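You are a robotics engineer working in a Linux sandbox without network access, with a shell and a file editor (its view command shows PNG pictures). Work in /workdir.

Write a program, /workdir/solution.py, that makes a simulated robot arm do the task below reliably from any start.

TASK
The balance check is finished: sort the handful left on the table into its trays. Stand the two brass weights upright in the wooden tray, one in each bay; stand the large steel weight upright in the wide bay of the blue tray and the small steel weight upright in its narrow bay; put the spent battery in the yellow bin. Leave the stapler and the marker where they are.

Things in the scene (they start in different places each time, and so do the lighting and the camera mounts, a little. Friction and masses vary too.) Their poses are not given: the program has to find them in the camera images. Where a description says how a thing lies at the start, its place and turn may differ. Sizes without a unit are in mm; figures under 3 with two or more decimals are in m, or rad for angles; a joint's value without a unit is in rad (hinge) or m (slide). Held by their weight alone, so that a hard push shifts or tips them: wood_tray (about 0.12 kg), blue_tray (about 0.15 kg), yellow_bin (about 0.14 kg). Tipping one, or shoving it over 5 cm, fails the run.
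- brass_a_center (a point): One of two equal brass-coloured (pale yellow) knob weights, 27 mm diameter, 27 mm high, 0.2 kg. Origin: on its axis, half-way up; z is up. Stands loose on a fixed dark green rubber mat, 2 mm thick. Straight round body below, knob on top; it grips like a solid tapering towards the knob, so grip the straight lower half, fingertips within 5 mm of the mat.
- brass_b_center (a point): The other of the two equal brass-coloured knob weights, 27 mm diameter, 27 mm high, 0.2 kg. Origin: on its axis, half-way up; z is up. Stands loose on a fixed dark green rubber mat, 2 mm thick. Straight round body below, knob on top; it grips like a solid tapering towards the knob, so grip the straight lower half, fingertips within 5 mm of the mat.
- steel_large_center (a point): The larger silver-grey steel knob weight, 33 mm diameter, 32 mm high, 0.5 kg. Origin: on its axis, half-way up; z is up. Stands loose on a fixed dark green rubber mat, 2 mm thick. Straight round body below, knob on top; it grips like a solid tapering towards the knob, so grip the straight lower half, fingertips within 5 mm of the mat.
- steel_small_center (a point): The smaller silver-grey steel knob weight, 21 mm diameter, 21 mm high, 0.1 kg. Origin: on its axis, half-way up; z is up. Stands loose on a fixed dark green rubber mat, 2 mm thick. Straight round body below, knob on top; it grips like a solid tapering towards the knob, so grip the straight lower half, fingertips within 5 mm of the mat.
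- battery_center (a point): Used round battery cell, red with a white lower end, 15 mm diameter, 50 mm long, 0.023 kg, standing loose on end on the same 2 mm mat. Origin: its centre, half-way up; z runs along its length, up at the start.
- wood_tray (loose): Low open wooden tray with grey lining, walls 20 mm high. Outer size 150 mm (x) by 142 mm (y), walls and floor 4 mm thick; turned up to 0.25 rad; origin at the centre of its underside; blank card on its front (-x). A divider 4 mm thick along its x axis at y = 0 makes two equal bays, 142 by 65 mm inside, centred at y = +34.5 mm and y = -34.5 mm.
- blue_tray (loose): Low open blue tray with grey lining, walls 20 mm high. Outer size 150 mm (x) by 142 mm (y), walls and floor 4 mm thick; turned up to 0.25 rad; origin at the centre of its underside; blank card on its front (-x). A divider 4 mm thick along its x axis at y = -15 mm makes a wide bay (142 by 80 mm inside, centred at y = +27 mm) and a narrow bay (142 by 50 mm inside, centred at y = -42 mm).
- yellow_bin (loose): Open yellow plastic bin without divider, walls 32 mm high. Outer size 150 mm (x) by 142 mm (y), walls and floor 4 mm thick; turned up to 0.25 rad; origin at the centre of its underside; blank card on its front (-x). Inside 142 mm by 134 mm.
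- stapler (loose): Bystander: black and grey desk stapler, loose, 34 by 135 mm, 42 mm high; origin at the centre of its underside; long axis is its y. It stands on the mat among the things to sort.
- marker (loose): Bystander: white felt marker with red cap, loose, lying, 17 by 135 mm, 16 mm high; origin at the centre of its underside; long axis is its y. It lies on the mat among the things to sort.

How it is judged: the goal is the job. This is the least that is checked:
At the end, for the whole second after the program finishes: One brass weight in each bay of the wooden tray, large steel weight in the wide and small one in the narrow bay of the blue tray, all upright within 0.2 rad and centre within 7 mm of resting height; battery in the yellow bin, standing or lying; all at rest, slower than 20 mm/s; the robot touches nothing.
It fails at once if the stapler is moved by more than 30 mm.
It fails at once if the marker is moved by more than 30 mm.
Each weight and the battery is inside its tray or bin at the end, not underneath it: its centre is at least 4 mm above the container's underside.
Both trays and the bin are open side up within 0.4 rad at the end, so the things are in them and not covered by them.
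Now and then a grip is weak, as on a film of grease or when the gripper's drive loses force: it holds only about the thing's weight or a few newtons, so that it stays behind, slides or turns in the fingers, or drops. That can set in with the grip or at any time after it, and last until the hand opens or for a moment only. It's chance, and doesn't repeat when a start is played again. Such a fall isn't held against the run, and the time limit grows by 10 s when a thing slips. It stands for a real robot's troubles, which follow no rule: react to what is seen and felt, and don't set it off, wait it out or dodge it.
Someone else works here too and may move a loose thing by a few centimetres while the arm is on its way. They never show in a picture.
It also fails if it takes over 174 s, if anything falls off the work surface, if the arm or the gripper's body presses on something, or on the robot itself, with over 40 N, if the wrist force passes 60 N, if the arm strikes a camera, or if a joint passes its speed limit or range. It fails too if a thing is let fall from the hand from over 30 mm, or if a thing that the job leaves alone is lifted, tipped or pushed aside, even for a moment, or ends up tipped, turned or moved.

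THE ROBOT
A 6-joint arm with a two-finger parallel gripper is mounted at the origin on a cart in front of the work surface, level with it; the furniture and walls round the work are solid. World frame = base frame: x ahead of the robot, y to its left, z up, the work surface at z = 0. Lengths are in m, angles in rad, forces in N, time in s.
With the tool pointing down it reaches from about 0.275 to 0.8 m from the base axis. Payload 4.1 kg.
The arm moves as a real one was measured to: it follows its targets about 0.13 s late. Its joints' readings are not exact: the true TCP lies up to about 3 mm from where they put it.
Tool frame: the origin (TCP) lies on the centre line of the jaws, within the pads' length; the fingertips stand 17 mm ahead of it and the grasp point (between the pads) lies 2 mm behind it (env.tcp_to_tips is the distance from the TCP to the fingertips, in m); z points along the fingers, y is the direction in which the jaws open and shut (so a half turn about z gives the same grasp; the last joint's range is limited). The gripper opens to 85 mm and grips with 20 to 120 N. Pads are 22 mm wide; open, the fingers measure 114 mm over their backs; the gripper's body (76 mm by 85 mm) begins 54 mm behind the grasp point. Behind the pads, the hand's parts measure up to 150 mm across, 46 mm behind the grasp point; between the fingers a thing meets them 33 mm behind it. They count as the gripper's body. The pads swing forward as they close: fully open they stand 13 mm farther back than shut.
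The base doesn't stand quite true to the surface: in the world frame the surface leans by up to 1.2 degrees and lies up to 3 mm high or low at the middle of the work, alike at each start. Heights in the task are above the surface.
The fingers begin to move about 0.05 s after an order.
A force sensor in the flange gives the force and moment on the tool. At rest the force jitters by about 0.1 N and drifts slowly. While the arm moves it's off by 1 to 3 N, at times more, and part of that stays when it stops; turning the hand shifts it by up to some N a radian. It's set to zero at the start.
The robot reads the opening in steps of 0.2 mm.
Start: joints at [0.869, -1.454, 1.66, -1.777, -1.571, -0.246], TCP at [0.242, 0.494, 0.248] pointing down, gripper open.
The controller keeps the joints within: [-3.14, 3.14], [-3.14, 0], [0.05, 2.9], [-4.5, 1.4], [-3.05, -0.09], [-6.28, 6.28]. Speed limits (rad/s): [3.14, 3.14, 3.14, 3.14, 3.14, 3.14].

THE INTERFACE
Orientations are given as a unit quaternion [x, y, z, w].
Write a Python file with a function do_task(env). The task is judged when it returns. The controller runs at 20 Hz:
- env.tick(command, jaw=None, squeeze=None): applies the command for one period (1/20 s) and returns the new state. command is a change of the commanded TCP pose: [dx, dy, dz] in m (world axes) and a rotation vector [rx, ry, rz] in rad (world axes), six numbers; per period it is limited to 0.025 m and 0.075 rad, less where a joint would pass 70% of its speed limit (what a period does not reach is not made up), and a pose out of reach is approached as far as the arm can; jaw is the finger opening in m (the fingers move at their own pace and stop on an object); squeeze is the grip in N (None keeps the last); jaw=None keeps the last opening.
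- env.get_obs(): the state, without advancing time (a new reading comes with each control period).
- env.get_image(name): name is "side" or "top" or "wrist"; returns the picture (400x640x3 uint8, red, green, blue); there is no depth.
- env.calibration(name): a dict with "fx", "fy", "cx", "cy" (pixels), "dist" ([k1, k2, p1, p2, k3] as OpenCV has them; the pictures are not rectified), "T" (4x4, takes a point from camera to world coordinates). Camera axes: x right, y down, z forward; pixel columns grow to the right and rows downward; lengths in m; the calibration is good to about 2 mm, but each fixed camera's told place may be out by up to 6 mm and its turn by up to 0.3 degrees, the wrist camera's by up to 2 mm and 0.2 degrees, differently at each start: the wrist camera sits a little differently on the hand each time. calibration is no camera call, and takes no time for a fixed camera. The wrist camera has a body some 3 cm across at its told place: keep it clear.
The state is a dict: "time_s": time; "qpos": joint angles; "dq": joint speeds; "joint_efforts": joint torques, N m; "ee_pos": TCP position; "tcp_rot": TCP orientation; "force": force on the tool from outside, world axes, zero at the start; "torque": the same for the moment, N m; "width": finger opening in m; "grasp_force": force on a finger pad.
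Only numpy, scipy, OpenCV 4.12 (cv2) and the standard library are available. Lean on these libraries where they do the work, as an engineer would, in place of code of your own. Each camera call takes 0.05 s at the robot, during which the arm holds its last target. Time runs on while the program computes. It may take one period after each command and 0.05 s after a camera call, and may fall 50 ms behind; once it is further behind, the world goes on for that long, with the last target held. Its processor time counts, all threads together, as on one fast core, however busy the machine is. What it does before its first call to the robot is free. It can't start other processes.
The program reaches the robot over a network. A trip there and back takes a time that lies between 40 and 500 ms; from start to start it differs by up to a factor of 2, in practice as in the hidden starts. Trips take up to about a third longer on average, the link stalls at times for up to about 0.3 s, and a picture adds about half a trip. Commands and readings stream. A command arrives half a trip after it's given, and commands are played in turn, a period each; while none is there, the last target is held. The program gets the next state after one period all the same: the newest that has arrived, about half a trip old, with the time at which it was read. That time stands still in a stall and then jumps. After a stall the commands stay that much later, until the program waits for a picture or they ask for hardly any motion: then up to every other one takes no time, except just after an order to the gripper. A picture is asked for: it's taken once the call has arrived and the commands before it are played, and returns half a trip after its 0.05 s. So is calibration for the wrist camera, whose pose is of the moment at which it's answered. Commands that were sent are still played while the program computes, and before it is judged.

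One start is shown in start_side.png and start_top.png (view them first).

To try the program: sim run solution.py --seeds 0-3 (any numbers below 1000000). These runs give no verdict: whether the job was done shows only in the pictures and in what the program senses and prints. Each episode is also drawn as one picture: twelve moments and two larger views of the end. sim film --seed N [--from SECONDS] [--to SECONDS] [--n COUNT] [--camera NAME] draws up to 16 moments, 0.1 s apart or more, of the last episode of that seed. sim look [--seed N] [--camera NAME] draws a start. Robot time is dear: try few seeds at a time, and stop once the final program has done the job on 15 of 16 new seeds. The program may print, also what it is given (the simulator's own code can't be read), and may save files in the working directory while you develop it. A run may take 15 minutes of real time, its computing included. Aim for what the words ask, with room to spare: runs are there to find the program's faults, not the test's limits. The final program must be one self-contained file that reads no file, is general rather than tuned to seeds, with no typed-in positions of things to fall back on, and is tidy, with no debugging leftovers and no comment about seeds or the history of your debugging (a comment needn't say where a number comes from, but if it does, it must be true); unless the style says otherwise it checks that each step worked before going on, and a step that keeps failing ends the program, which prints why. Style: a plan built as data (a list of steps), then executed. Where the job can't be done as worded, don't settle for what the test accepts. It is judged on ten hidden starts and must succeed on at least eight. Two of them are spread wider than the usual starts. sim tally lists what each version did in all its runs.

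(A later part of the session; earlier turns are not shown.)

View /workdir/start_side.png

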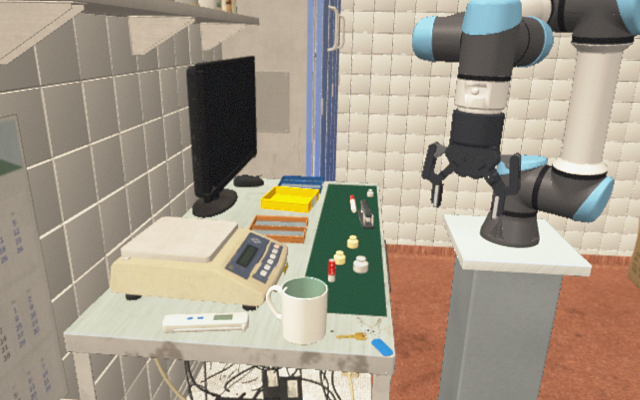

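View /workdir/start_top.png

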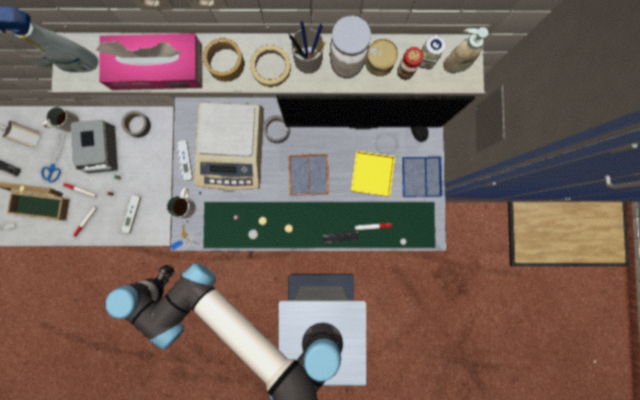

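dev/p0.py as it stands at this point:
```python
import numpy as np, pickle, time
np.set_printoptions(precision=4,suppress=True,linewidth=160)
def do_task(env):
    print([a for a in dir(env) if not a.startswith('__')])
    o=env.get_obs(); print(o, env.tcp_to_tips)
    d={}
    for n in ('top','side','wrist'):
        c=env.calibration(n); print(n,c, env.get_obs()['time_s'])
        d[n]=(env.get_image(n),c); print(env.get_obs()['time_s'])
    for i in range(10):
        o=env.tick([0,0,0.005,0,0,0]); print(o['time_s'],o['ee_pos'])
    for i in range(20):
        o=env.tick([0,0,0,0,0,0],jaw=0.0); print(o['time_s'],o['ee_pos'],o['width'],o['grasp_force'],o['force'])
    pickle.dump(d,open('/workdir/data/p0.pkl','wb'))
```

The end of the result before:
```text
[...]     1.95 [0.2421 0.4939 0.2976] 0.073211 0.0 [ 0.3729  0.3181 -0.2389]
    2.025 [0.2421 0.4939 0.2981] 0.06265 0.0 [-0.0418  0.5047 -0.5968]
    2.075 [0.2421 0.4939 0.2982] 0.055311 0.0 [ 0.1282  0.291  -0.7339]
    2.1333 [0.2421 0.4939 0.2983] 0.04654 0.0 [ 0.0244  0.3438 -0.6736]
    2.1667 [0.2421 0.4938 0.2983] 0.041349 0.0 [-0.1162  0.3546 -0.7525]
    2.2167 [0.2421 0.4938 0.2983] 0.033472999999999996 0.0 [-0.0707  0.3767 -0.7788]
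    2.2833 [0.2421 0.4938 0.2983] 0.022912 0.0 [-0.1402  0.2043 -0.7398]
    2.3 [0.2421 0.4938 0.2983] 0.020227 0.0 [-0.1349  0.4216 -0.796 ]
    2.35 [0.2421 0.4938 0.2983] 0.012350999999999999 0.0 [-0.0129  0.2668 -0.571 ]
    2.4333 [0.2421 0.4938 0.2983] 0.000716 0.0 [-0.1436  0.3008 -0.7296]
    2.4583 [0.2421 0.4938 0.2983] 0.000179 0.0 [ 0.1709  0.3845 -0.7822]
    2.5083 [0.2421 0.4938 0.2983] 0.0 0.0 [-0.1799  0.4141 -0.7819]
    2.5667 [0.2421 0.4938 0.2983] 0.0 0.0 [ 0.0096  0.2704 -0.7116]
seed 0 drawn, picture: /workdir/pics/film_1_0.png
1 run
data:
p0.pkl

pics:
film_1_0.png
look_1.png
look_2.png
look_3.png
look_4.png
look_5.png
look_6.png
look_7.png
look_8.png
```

```bash
cd /workdir; cat > dev/ortho.py <<'E'
import pickle,cv2,numpy as np
d=pickle.load(open('data/p0.pkl','rb'))
def proj(c,P):
    T=np.linalg.inv(c['T']);K=np.array([[c['fx'],0,c['cx']],[0,c['fy'],c['cy']],[0,0,1]])
    return cv2.projectPoints(P.reshape(-1,3),cv2.Rodrigues(T[:3,:3])[0],T[:3,3],K,c['dist'])[0].reshape(*P.shape[:-1],2)
im,c=d['top']
xs=np.arange(1.0,0.1,-0.001);ys=np.arange(0.7,-0.7,-0.001)
P=np.stack(np.broadcast_arrays(xs[:,None],ys[None],0.),-1)
uv=proj(c,P).astype(np.float32)
o=cv2.remap(im,uv[...,0],uv[...,1],cv2.INTER_CUBIC)[...,::-1].copy()
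for x in np.arange(0.2,1,.1): 
    r=int((1-x)*1000);cv2.line(o,(0,r),(1400,r),(0,255,255),1);cv2.putText(o,'%.1f'%x,(0,r),0,.6,(0,0,255),2)
for y in np.arange(-.6,.7,.1):
    r=int((.7-y)*1000);cv2.line(o,(r,0),(r,900),(0,255,255),1);cv2.putText(o,'%.1f'%y,(r,20),0,.6,(0,0,255),2)
cv2.imwrite('m.png',o)
im,c=d['side'];o=cv2.resize(im[...,::-1],None,fx=2,fy=2,interpolation=cv2.INTER_CUBIC)
for y,col in ((0.1,(0,255,255)),(-0.4,(255,0,255))):
  for x in np.arange(.4,.95,.1):
    for z in np.arange(0,.65,.1):
        u=proj(c,np.array([[x,y,z]]))[0]*2; cv2.circle(o,tuple(u.astype(int)),3,col,-1)
cv2.imwrite('m2.png',o)
E
python3 dev/ortho.py
```

View /workdir/m.png

View /workdir/m2.png

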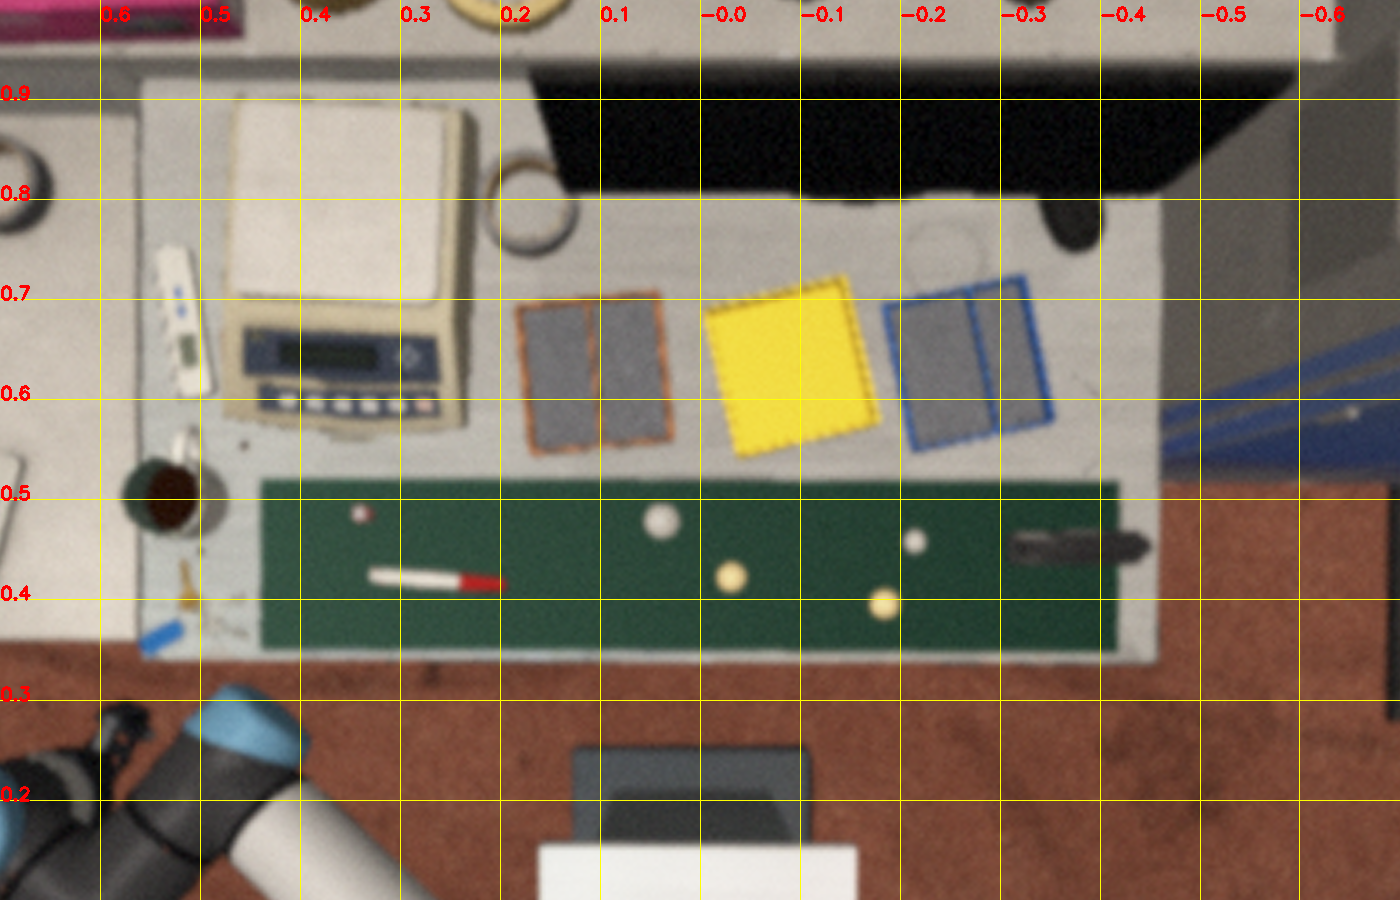

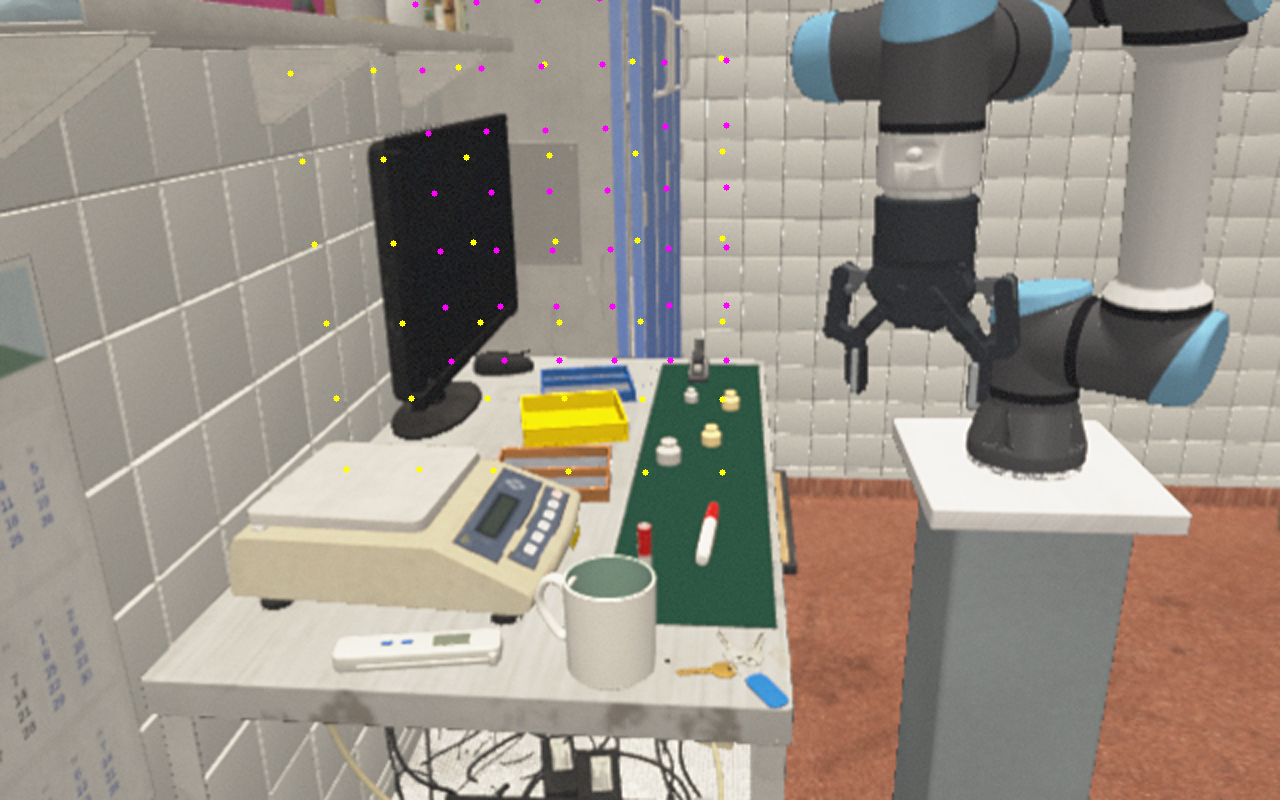

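```bash
cd /workdir; cat > dev/p1.py <<'E'
import numpy as np, pickle, time
from scipy.spatial.transform import Rotation as Rot
np.set_printoptions(precision=4,suppress=True,linewidth=160)
def down(y): return Rot.from_euler('z',y)*Rot.from_euler('x',np.pi)
class A:
    def __init__(s,env):
        s.env=env;o=env.get_obs();s.p=o['ee_pos'].copy();s.r=Rot.from_quat(o['tcp_rot']);s.o=o;s.log=[]
    def tick(s,c=np.zeros(6),**k):
        s.o=s.env.tick(c,**k);s.log.append((s.p.copy(),s.o));return s.o
    def move(s,p,yaw,v=0.3,**k):
        p=np.array(p,float);r=down(yaw);d=p-s.p;w=(r*s.r.inv()).as_rotvec()
        n=int(max(np.linalg.norm(d)/v*1.5,np.linalg.norm(w)/1.2*1.5,0.4)*20)+1
        t=np.linspace(0,1,n+1);u=np.diff(t*t*(3-2*t))
        for a in u: s.p=s.p+a*d;s.tick(np.r_[d*a,w*a],**k)
        s.r=r
    def wait(s,n,**k):
        for i in range(n): s.tick(**k)
def do_task(env):
    a=A(env);D=[]
    def snap(tag):
        a.wait(10);im=env.get_image('wrist');c=env.calibration('wrist');o=env.get_obs();D.append((tag,im,c,o));print(tag,o['time_s'],o['ee_pos']-a.p,o['force'],o['width'])
    def touch():
        a.wait(10);f0=a.o['force'][2]
        for i in range(200):
            a.p[2]-=0.0002;o=a.tick([0,0,-0.0002,0,0,0])
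            if o['force'][2]-f0>3:break
        for j in range(8):a.tick()
        for p,o in a.log[-14:]:print('   %.3f cmd %.4f z %.4f'%(o['time_s'],p[2],o['ee_pos'][2]),o['force'],o['width'])
    top=(env.get_image('top'),env.calibration('top'))
    H=np.pi/2
    a.move([.45,.3,.25],H);snap('s')
    a.move([.49,.34,.12],H,jaw=.05);snap('bat')
    a.move([.49,.34,.08],H);snap('bat')
    a.move([.40,.40,.12],H,jaw=0);a.move([.40,.40,.035],H);touch();a.move([.4,.4,.12],H)
    a.move([.478,.04,.12],H,jaw=.055);snap('big')
    a.move([.478,.04,.065],H);snap('big')
    a.move([.42,-.03,.12],H);snap('brass')
    a.move([.42,-.03,.065],H);snap('brass')
    a.move([.42,-.03,.12],H);a.move([.38,.1,.12],H,jaw=0);a.move([.38,.1,.035],H);touch();a.move([.38,.1,.06],H)
    a.move([.49,.13,.06],H);a.move([.49,.13,.035],H);touch();a.move([.49,.13,.12],H)
    a.move([.455,-.21,.12],H,jaw=.05);snap('small')
    a.move([.455,-.21,.065],H);snap('small')
    a.move([.455,-.21,.12],H);a.move([.375,-.32,.12],H,jaw=0);a.move([.375,-.32,.035],H);touch();a.move([.375,-.32,.12],H)
    for y in (-.27,-.09,.1):
        a.move([.63,y,.12],H,jaw=.03);snap('tray')
        a.move([.63,y-.03,.07],H);snap('tray')
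        a.move([.63,y,.12],H)
    a.move([.5,.1,.3],0,jaw=.085);snap('s')
    a.move([.5,-.2,.3],0);snap('s')
    pickle.dump((top,D,a.log),open('/workdir/data/p1.pkl','wb'))
E
sim run dev/p1.py --seeds 0; python3 -c "
import pickle,cv2,numpy as np
t,D,l=pickle.load(open('data/p1.pkl','rb'))
ims=[d[1][...,::-1] for d in D]
ims+= [ims[0]*0]*(18-len(ims))
cv2.imwrite('m.png',np.vstack([np.hstack(ims[i:i+3]) for i in (0,3,6)]))
cv2.imwrite('m2.png',np.vstack([np.hstack(ims[i:i+3]) for i in (9,12,15)]))
"
```

View /workdir/m.png

View /workdir/m2.png

```text
seed 0: stopped at 29.14 s: the force at the wrist passed 60 N (29.14 s)
  peaks (forces smoothed over 0.04 s; joint_speed as a share of its limit): {'wrist_N': 61.26, 'joint_speed': 0.32}
  printed:
    s 2.7667 [0. 0. 0.] [-2.8101  0.5526 -0.482 ] 0.085383
    bat 4.575 [0. 0. 0.] [-2.7293  0.2     0.1165] 0.049941
    bat 6.0583 [0. 0. 0.] [-2.4925 -0.0995  0.2508] 0.049941
       12.608 cmd 0.0150 z 0.0164 [-2.4247  0.1744  0.3094] 0.0
       12.658 cmd 0.0148 z 0.0162 [-2.1627  0.2417  0.5422] 0.0
       12.717 cmd 0.0146 z 0.0160 [-2.5165  0.2158  0.0327] 0.0
       12.767 cmd 0.0144 z 0.0158 [-2.389   0.1235  0.328 ] 0.0
       12.817 cmd 0.0142 z 0.0156 [-2.4946  0.0482  1.3927] 0.0
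       12.842 cmd 0.0140 z 0.0155 [-3.241  -0.6684  3.8095] -0.0
       12.875 cmd 0.0140 z 0.0155 [-4.3356 -1.3139  6.1136] -0.0
       12.958 cmd 0.0140 z 0.0154 [-6.7949 -3.6556 12.4578] -0.0
       13.025 cmd 0.0140 z 0.0153 [-9.103  -5.5883 17.3129] -0.0
       13.067 cmd 0.0140 z 0.0153 [-10.3003  -6.4201  20.6187] -0.0
       13.092 cmd 0.0140 z 0.0153 [-11.3945  -7.0498  22.4963] -0.0
       13.167 cmd 0.0140 z 0.0152 [-13.5061  -8.6719  27.3435] -0.0
       13.217 cmd 0.0140 z 0.0152 [-13.9522  -9.244   28.0915] -0.0
       13.267 cmd 0.0140 z 0.0152 [-14.0925  -9.3387  28.2864] -0.0
    big 16.7417 [-0.  0.  0.] [-2.6233  0.2584  0.0639] 0.054952999999999995
    big 18.1833 [0. 0. 0.] [-2.7096 -0.0144 -0.1373] 0.054952999999999995
    brass 19.7833 [-0.  0.  0.] [-2.1536  0.5385 -0.1495] 0.054952999999999995
    brass 21.2167 [-0.  0.  0.] [-2.2146  0.0533  0.3627] 0.054952999999999995
seed 0 drawn, picture: /workdir/pics/film_2_0.png
1 run
Traceback (most recent call last):
  File "<string>", line 3, in <module>
    t,D,l=pickle.load(open('data/p1.pkl','rb'))
                      ~~~~^^^^^^^^^^^^^^^^^^^^
FileNotFoundError: [Errno 2] No such file or directory: 'data/p1.pkl'
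```

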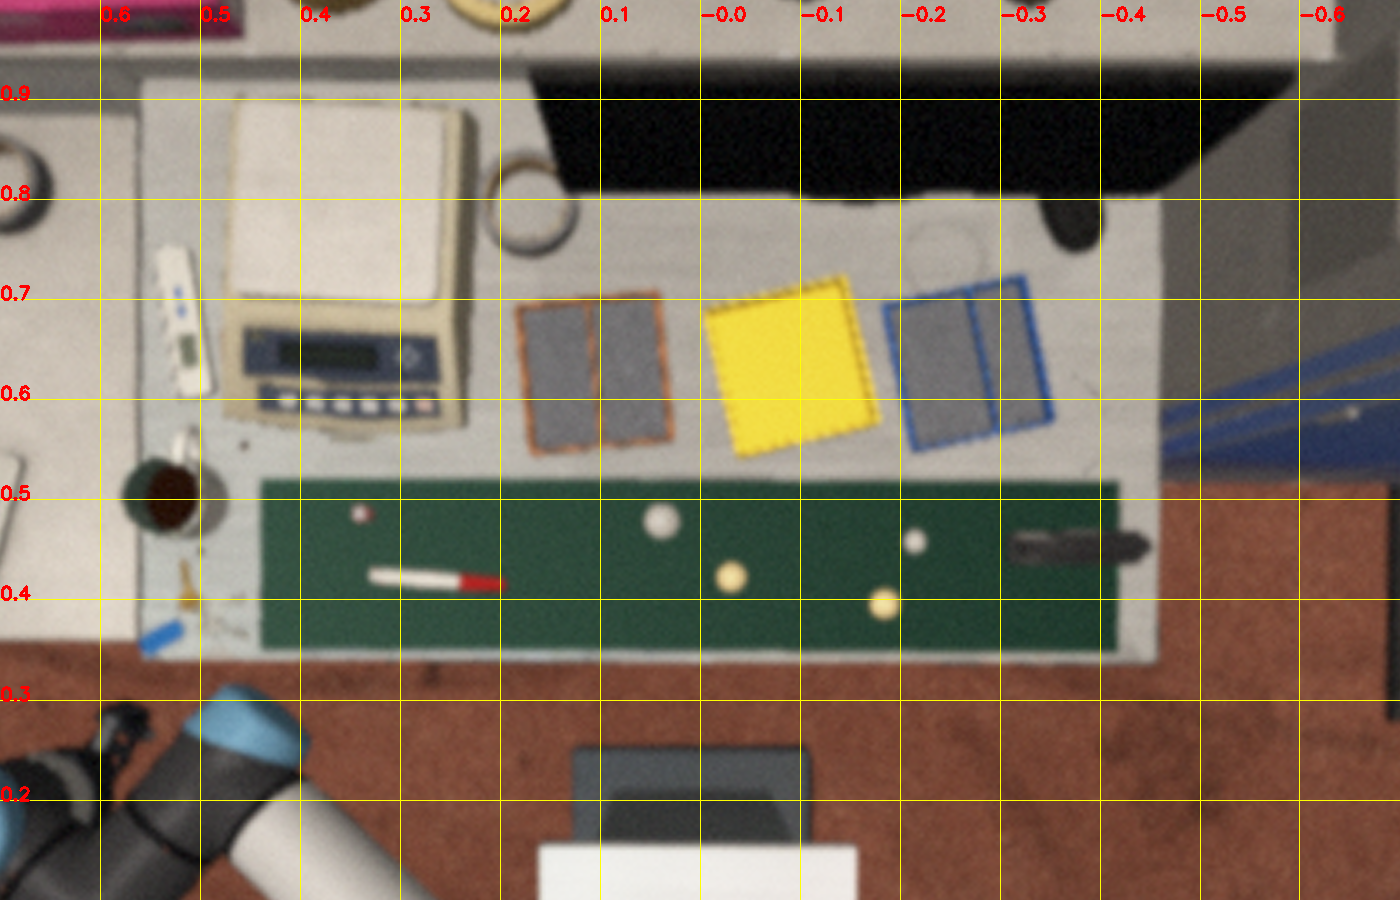

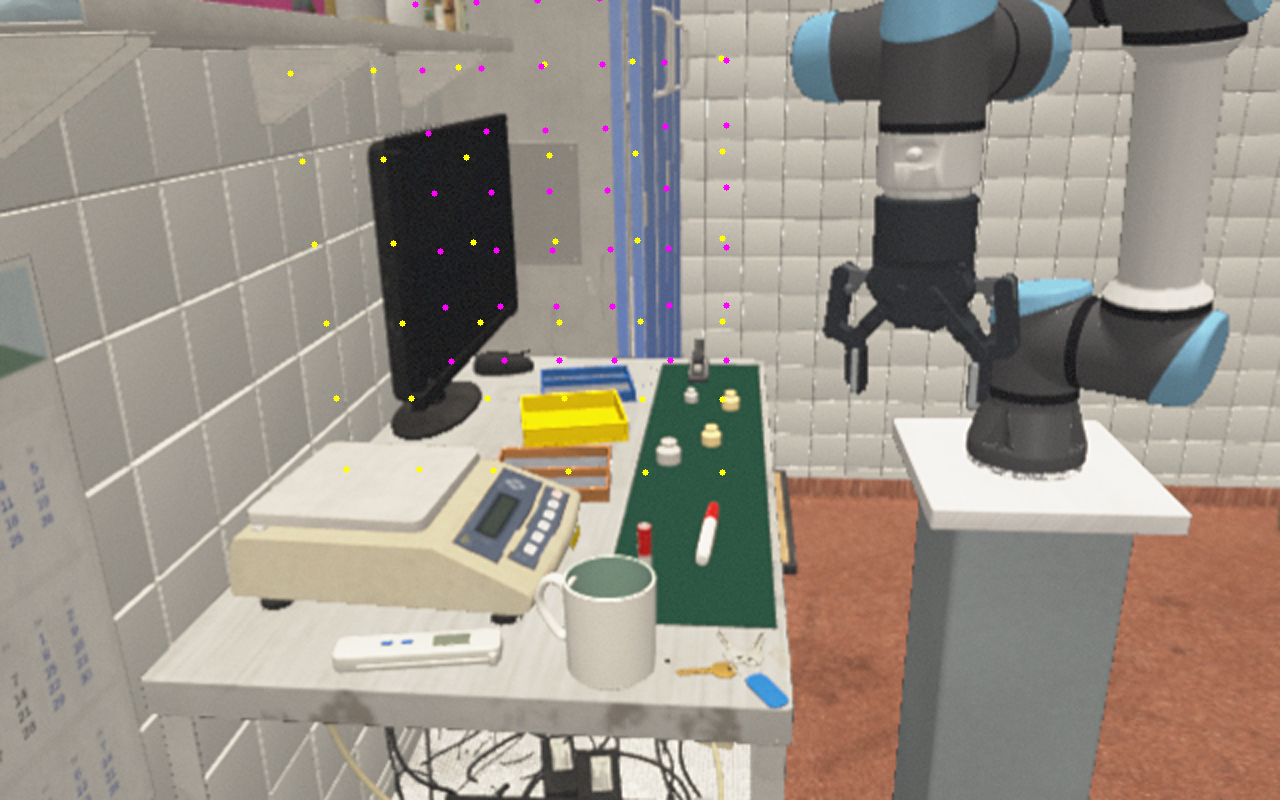

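```bash
cd /workdir; python3 - <<'E'
s=open('dev/p1.py').read()
s=s.replace("""        for i in range(200):
            a.p[2]-=0.0002;o=a.tick([0,0,-0.0002,0,0,0])
""","""        for i in range(400):
            dz=np.clip(a.p[2]-(a.o['ee_pos'][2]-0.0007),0,0.0002)
            a.p[2]-=dz;o=a.tick([0,0,-dz,0,0,0])
""").replace("a.log[-14:]","a.log[-12::2]").replace(".035]",".027]").replace("D.append((tag,im,c,o));","D.append((tag,im,c,o));pickle.dump((top,D,a.log),open('/workdir/data/p1.pkl','wb'));")
s=s.replace("[.375,-.32,.027]","[.375,-.32,.032]")
open('dev/p1.py','w').write(s)
E
sim run dev/p1.py --seeds 0; python3 -c "
import pickle,cv2,numpy as np
t,D,l=pickle.load(open('data/p1.pkl','rb'))
ims=[d[1][...,::-1] for d in D]
ims+= [ims[0]*0]*(18-len(ims))
cv2.imwrite('m.png',np.vstack([np.hstack(ims[i:i+3]) for i in (0,3,6)]))
cv2.imwrite('m2.png',np.vstack([np.hstack(ims[i:i+3]) for i in (9,12,15)]))
"
```

View /workdir/m.png

View /workdir/m2.png

```text
seed 0: ran (77.15 s, 0.11 s of it while the program computed)
  peaks (forces smoothed over 0.04 s; joint_speed as a share of its limit): {'wrist_N': 23.83, 'joint_speed': 0.37}
  printed:
    s 2.7667 [0. 0. 0.] [-2.8101  0.5526 -0.482 ] 0.085383
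    bat 4.575 [0. 0. 0.] [-2.7293  0.2     0.1165] 0.049941
    bat 6.0583 [0. 0. 0.] [-2.4925 -0.0995  0.2508] 0.049941
       14.208 cmd 0.0150 z 0.0157 [-2.5753  0.084   0.5249] 0.0
       14.283 cmd 0.0149 z 0.0156 [-3.2001 -0.242   1.9618] -0.0
       14.417 cmd 0.0149 z 0.0155 [-4.883  -1.6419  6.9353] -0.0
       14.508 cmd 0.0149 z 0.0154 [-6.0091 -2.5912  9.3452] -0.0
       14.617 cmd 0.0149 z 0.0154 [-6.9293 -3.5631 11.3262] -0.0
       14.717 cmd 0.0149 z 0.0154 [-7.109  -3.8319 11.7332] -0.0
    big 18.1583 [0. 0. 0.] [-2.8706  0.2396 -0.3058] 0.054952999999999995
    big 19.625 [0. 0. 0.] [-2.3455  0.1854  0.1691] 0.054952999999999995
    brass 21.2167 [0. 0. 0.] [-2.0609  0.2301 -0.0557] 0.054952999999999995
    brass 22.7917 [ 0. -0.  0.] [-2.5496  0.1632  0.1952] 0.054952999999999995
       32.242 cmd 0.0150 z 0.0156 [-2.3708  0.1353  0.3229] 0.0
       32.342 cmd 0.0149 z 0.0155 [-2.7672  0.0476  1.8368] -0.0
       32.450 cmd 0.0148 z 0.0153 [-6.8133  0.2217 11.2399] -0.0
       32.525 cmd 0.0148 z 0.0153 [-9.0921  0.3238 16.1259] -0.0
       32.642 cmd 0.0148 z 0.0153 [-11.5534   0.0029  21.0166] -0.0
       32.717 cmd 0.0148 z 0.0153 [-12.1917   0.1173  21.7928] -0.0
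       40.292 cmd 0.0171 z 0.0177 [-2.6855  0.4309  0.8529] 0.0
       40.392 cmd 0.0169 z 0.0176 [-3.7826  0.195   3.4201] -0.0
       40.492 cmd 0.0169 z 0.0175 [-5.5044  0.0635  7.516 ] -0.0
       40.592 cmd 0.0169 z 0.0175 [-7.7611 -0.0987 11.7618] -0.0
       40.683 cmd 0.0169 z 0.0174 [-8.8945 -0.5038 14.203 ] -0.0
       40.758 cmd 0.0169 z 0.0174 [-9.2914 -0.2934 14.6723] -0.0
    small 44.275 [-0.  0.  0.] [-2.7028  0.4921  0.0578] 0.049941
    small 45.7583 [-0.  0. -0.] [-2.6937 -0.0905  0.2252] 0.049941
       56.600 cmd 0.0162 z 0.0168 [-2.4149  0.0728  0.1839] 0.0
       56.692 cmd 0.0160 z 0.0166 [-2.7099  0.1953  1.5506] -0.0
       56.808 cmd 0.0159 z 0.0165 [-3.9584  2.0137  5.9225] -0.0
       56.900 cmd 0.0159 z 0.0165 [-5.1454  3.7469 10.4452] -0.0
       56.958 cmd 0.0159 z 0.0164 [-6.2848  4.8216 13.0257] -0.0
       57.100 cmd 0.0159 z 0.0164 [-6.9651  6.1204 15.4453] -0.0
    tray 60.0417 [-0.  0.  0.] [-2.5365  0.272  -0.0555] 0.030071999999999998
    tray 61.6 [0. 0. 0.] [-1.9799 -0.0302  0.5174] 0.030071999999999998
    tray 63.9917 [-0.  0.  0.] [-2.5611 -0.2771 -0.1868] 0.030071999999999998
    tray 65.45 [-0.  0.  0.] [-2.4636  0.1923  0.2342] 0.030071999999999998
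    tray 68.0083 [-0.  0.  0.] [-2.4396 -0.1912  0.1373] 0.030071999999999998
    tray 69.5333 [-0.  0. -0.] [-2.6935  0.2691  0.3112] 0.030071999999999998
    s 73.0167 [-0.  0.  0.] [ 4.5662 -3.5388 -0.315 ] 0.08502499999999999
    s 75.65 [-0.  0.  0.] [ 4.3125 -3.1676 -0.0836] 0.08502499999999999
seed 0 drawn, picture: /workdir/pics/film_3_0.png
1 run
```

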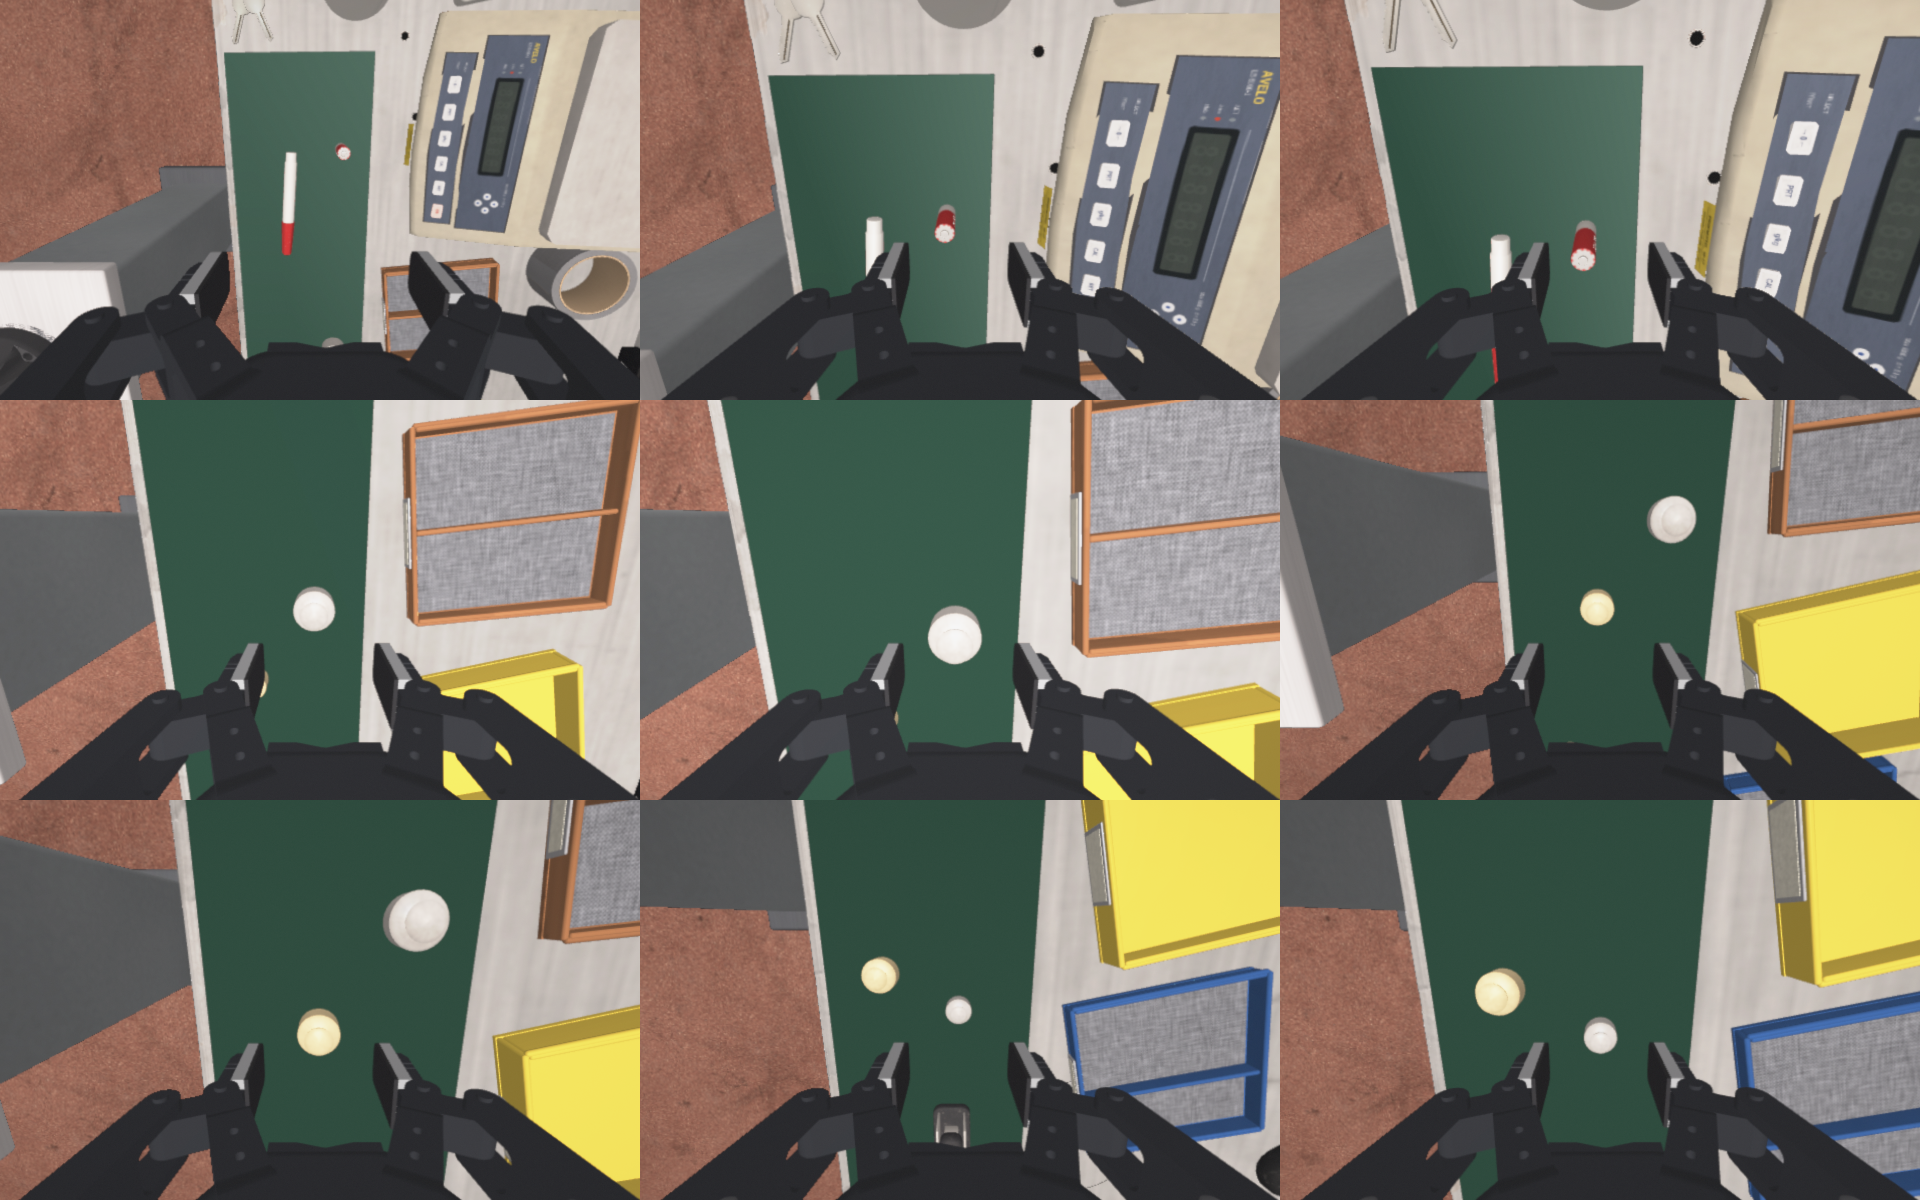

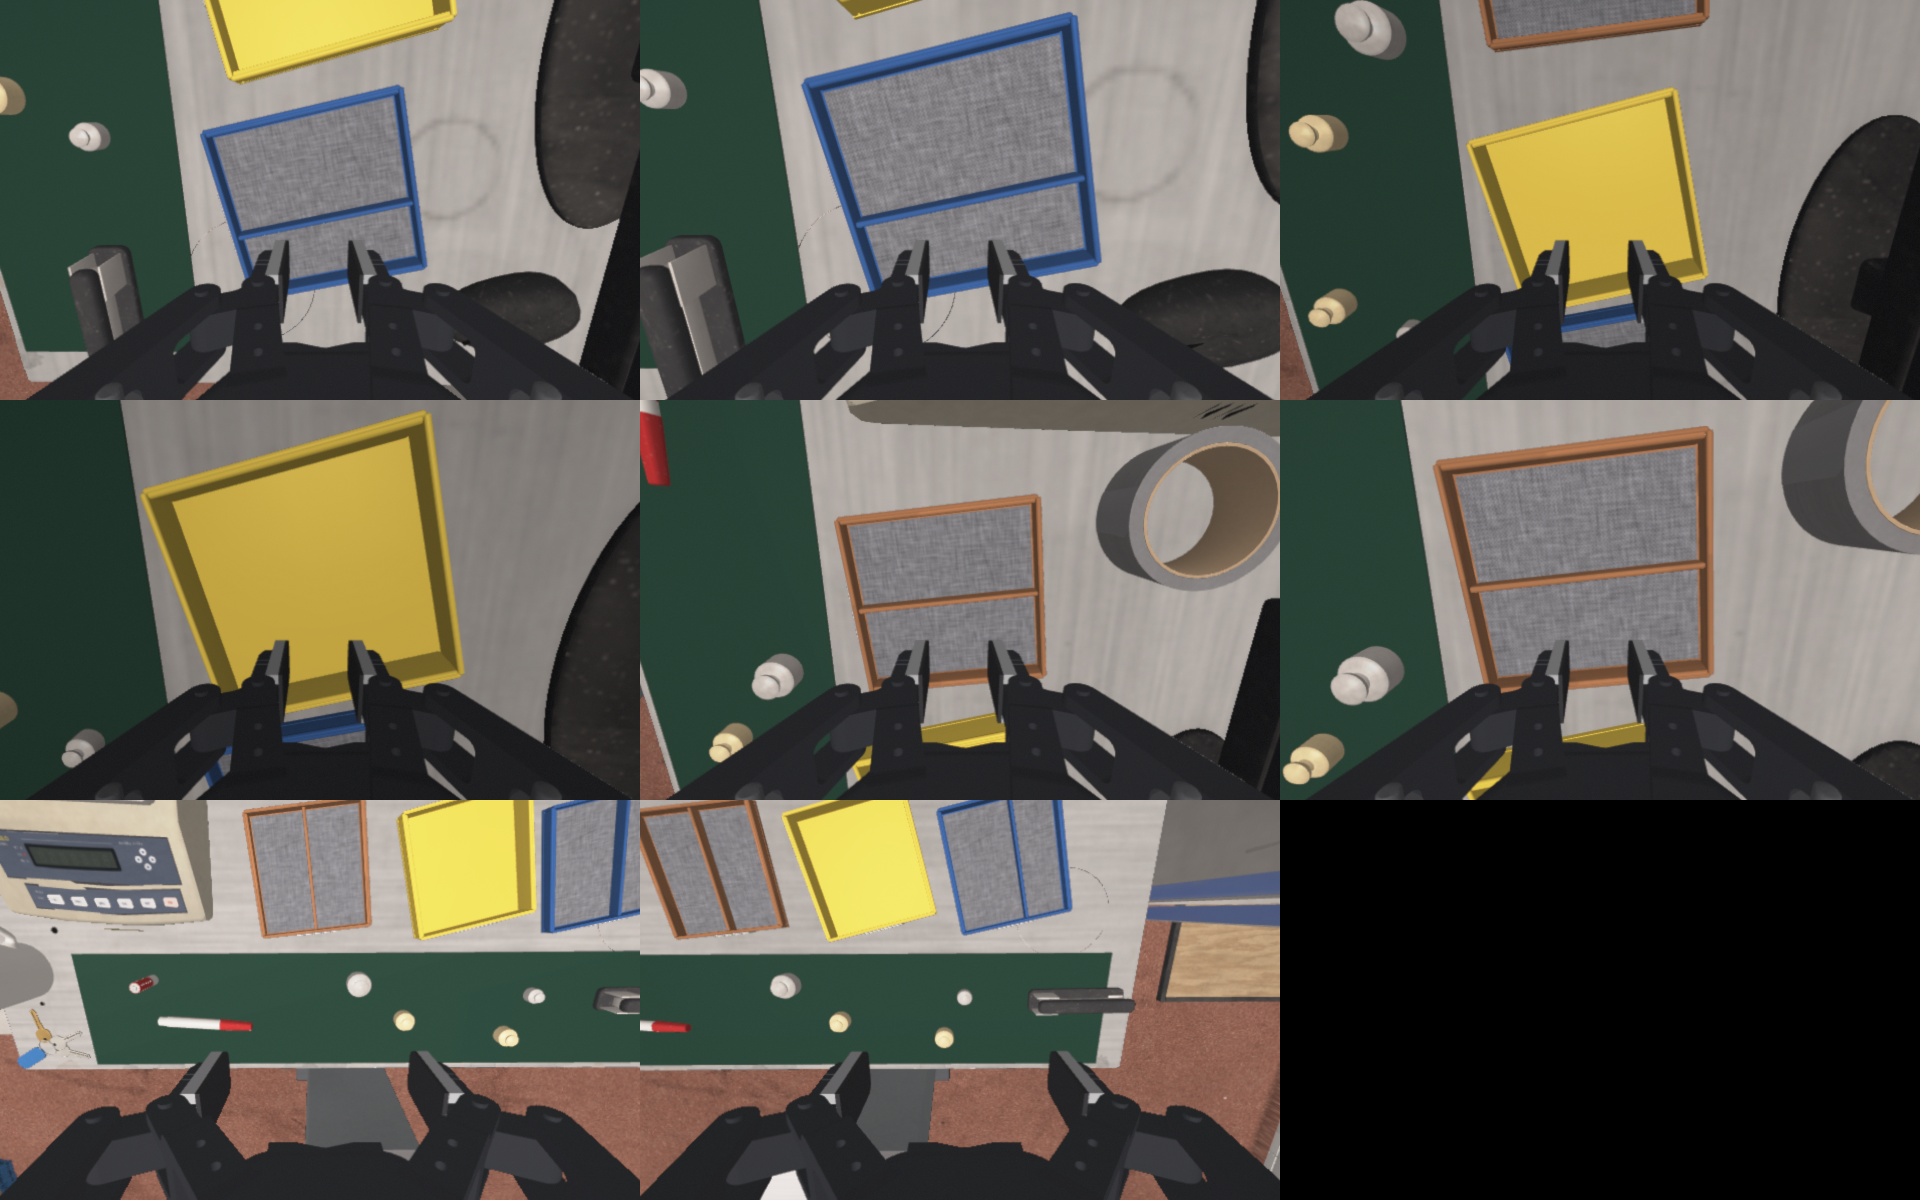

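```bash
cd /workdir; python3 -c "
import pickle,cv2,numpy as np
from scipy.spatial.transform import Rotation as R
np.set_printoptions(precision=4,suppress=True)
t,D,l=pickle.load(open('data/p1.pkl','rb'))
for tag,im,c,o in D:
    H=np.eye(4);H[:3,:3]=R.from_quat(o['tcp_rot']).as_matrix();H[:3,3]=o['ee_pos']
    X=np.linalg.inv(H)@c['T'];print(X[:3,3],R.from_matrix(X[:3,:3]).as_rotvec())
cr=[(14,90,285),(11,40,130),(11,50,305),(9,90,135),(2,305,245),(4,315,235),(6,318,232),(8,320,235),(15,143,185),(10,170,85),(12,150,95),(14,425,165)]
o=[]
for i,u,v in cr:
    o.append(cv2.resize(cv2.getRectSubPix(D[i][1][...,::-1].copy(),(90,90),(u,v)),None,fx=5,fy=5,interpolation=cv2.INTER_CUBIC))
cv2.imwrite('m.png',np.vstack([np.hstack(o[i:i+4]) for i in (0,4,8)]))
"
```

View /workdir/m.png

```text
[ 0.0694 -0.0023 -0.1269] [-0.2167 -0.2176  1.5599]
[ 0.0694 -0.0023 -0.1269] [-0.2167 -0.2176  1.5599]
[ 0.0694 -0.0023 -0.1269] [-0.2167 -0.2176  1.5599]
[ 0.0694 -0.0023 -0.1269] [-0.2167 -0.2176  1.5599]
[ 0.0694 -0.0023 -0.1269] [-0.2167 -0.2176  1.5599]
[ 0.0694 -0.0023 -0.1269] [-0.2167 -0.2176  1.5599]
[ 0.0694 -0.0023 -0.1269] [-0.2167 -0.2176  1.5599]
[ 0.0694 -0.0023 -0.1269] [-0.2167 -0.2176  1.5599]
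[ 0.0694 -0.0023 -0.1269] [-0.2168 -0.2176  1.5599]
[ 0.0694 -0.0023 -0.1269] [-0.2167 -0.2176  1.5599]
[ 0.0694 -0.0023 -0.1269] [-0.2167 -0.2176  1.5599]
[ 0.0694 -0.0023 -0.1269] [-0.2167 -0.2176  1.5599]
[ 0.0694 -0.0023 -0.1269] [-0.2167 -0.2176  1.5599]
[ 0.0694 -0.0023 -0.1269] [-0.2167 -0.2176  1.5599]
[ 0.0694 -0.0023 -0.1269] [-0.2168 -0.2176  1.5599]
[ 0.0694 -0.0023 -0.1269] [-0.2167 -0.2176  1.5599]
[ 0.0694 -0.0023 -0.1269] [-0.2167 -0.2176  1.5599]
```

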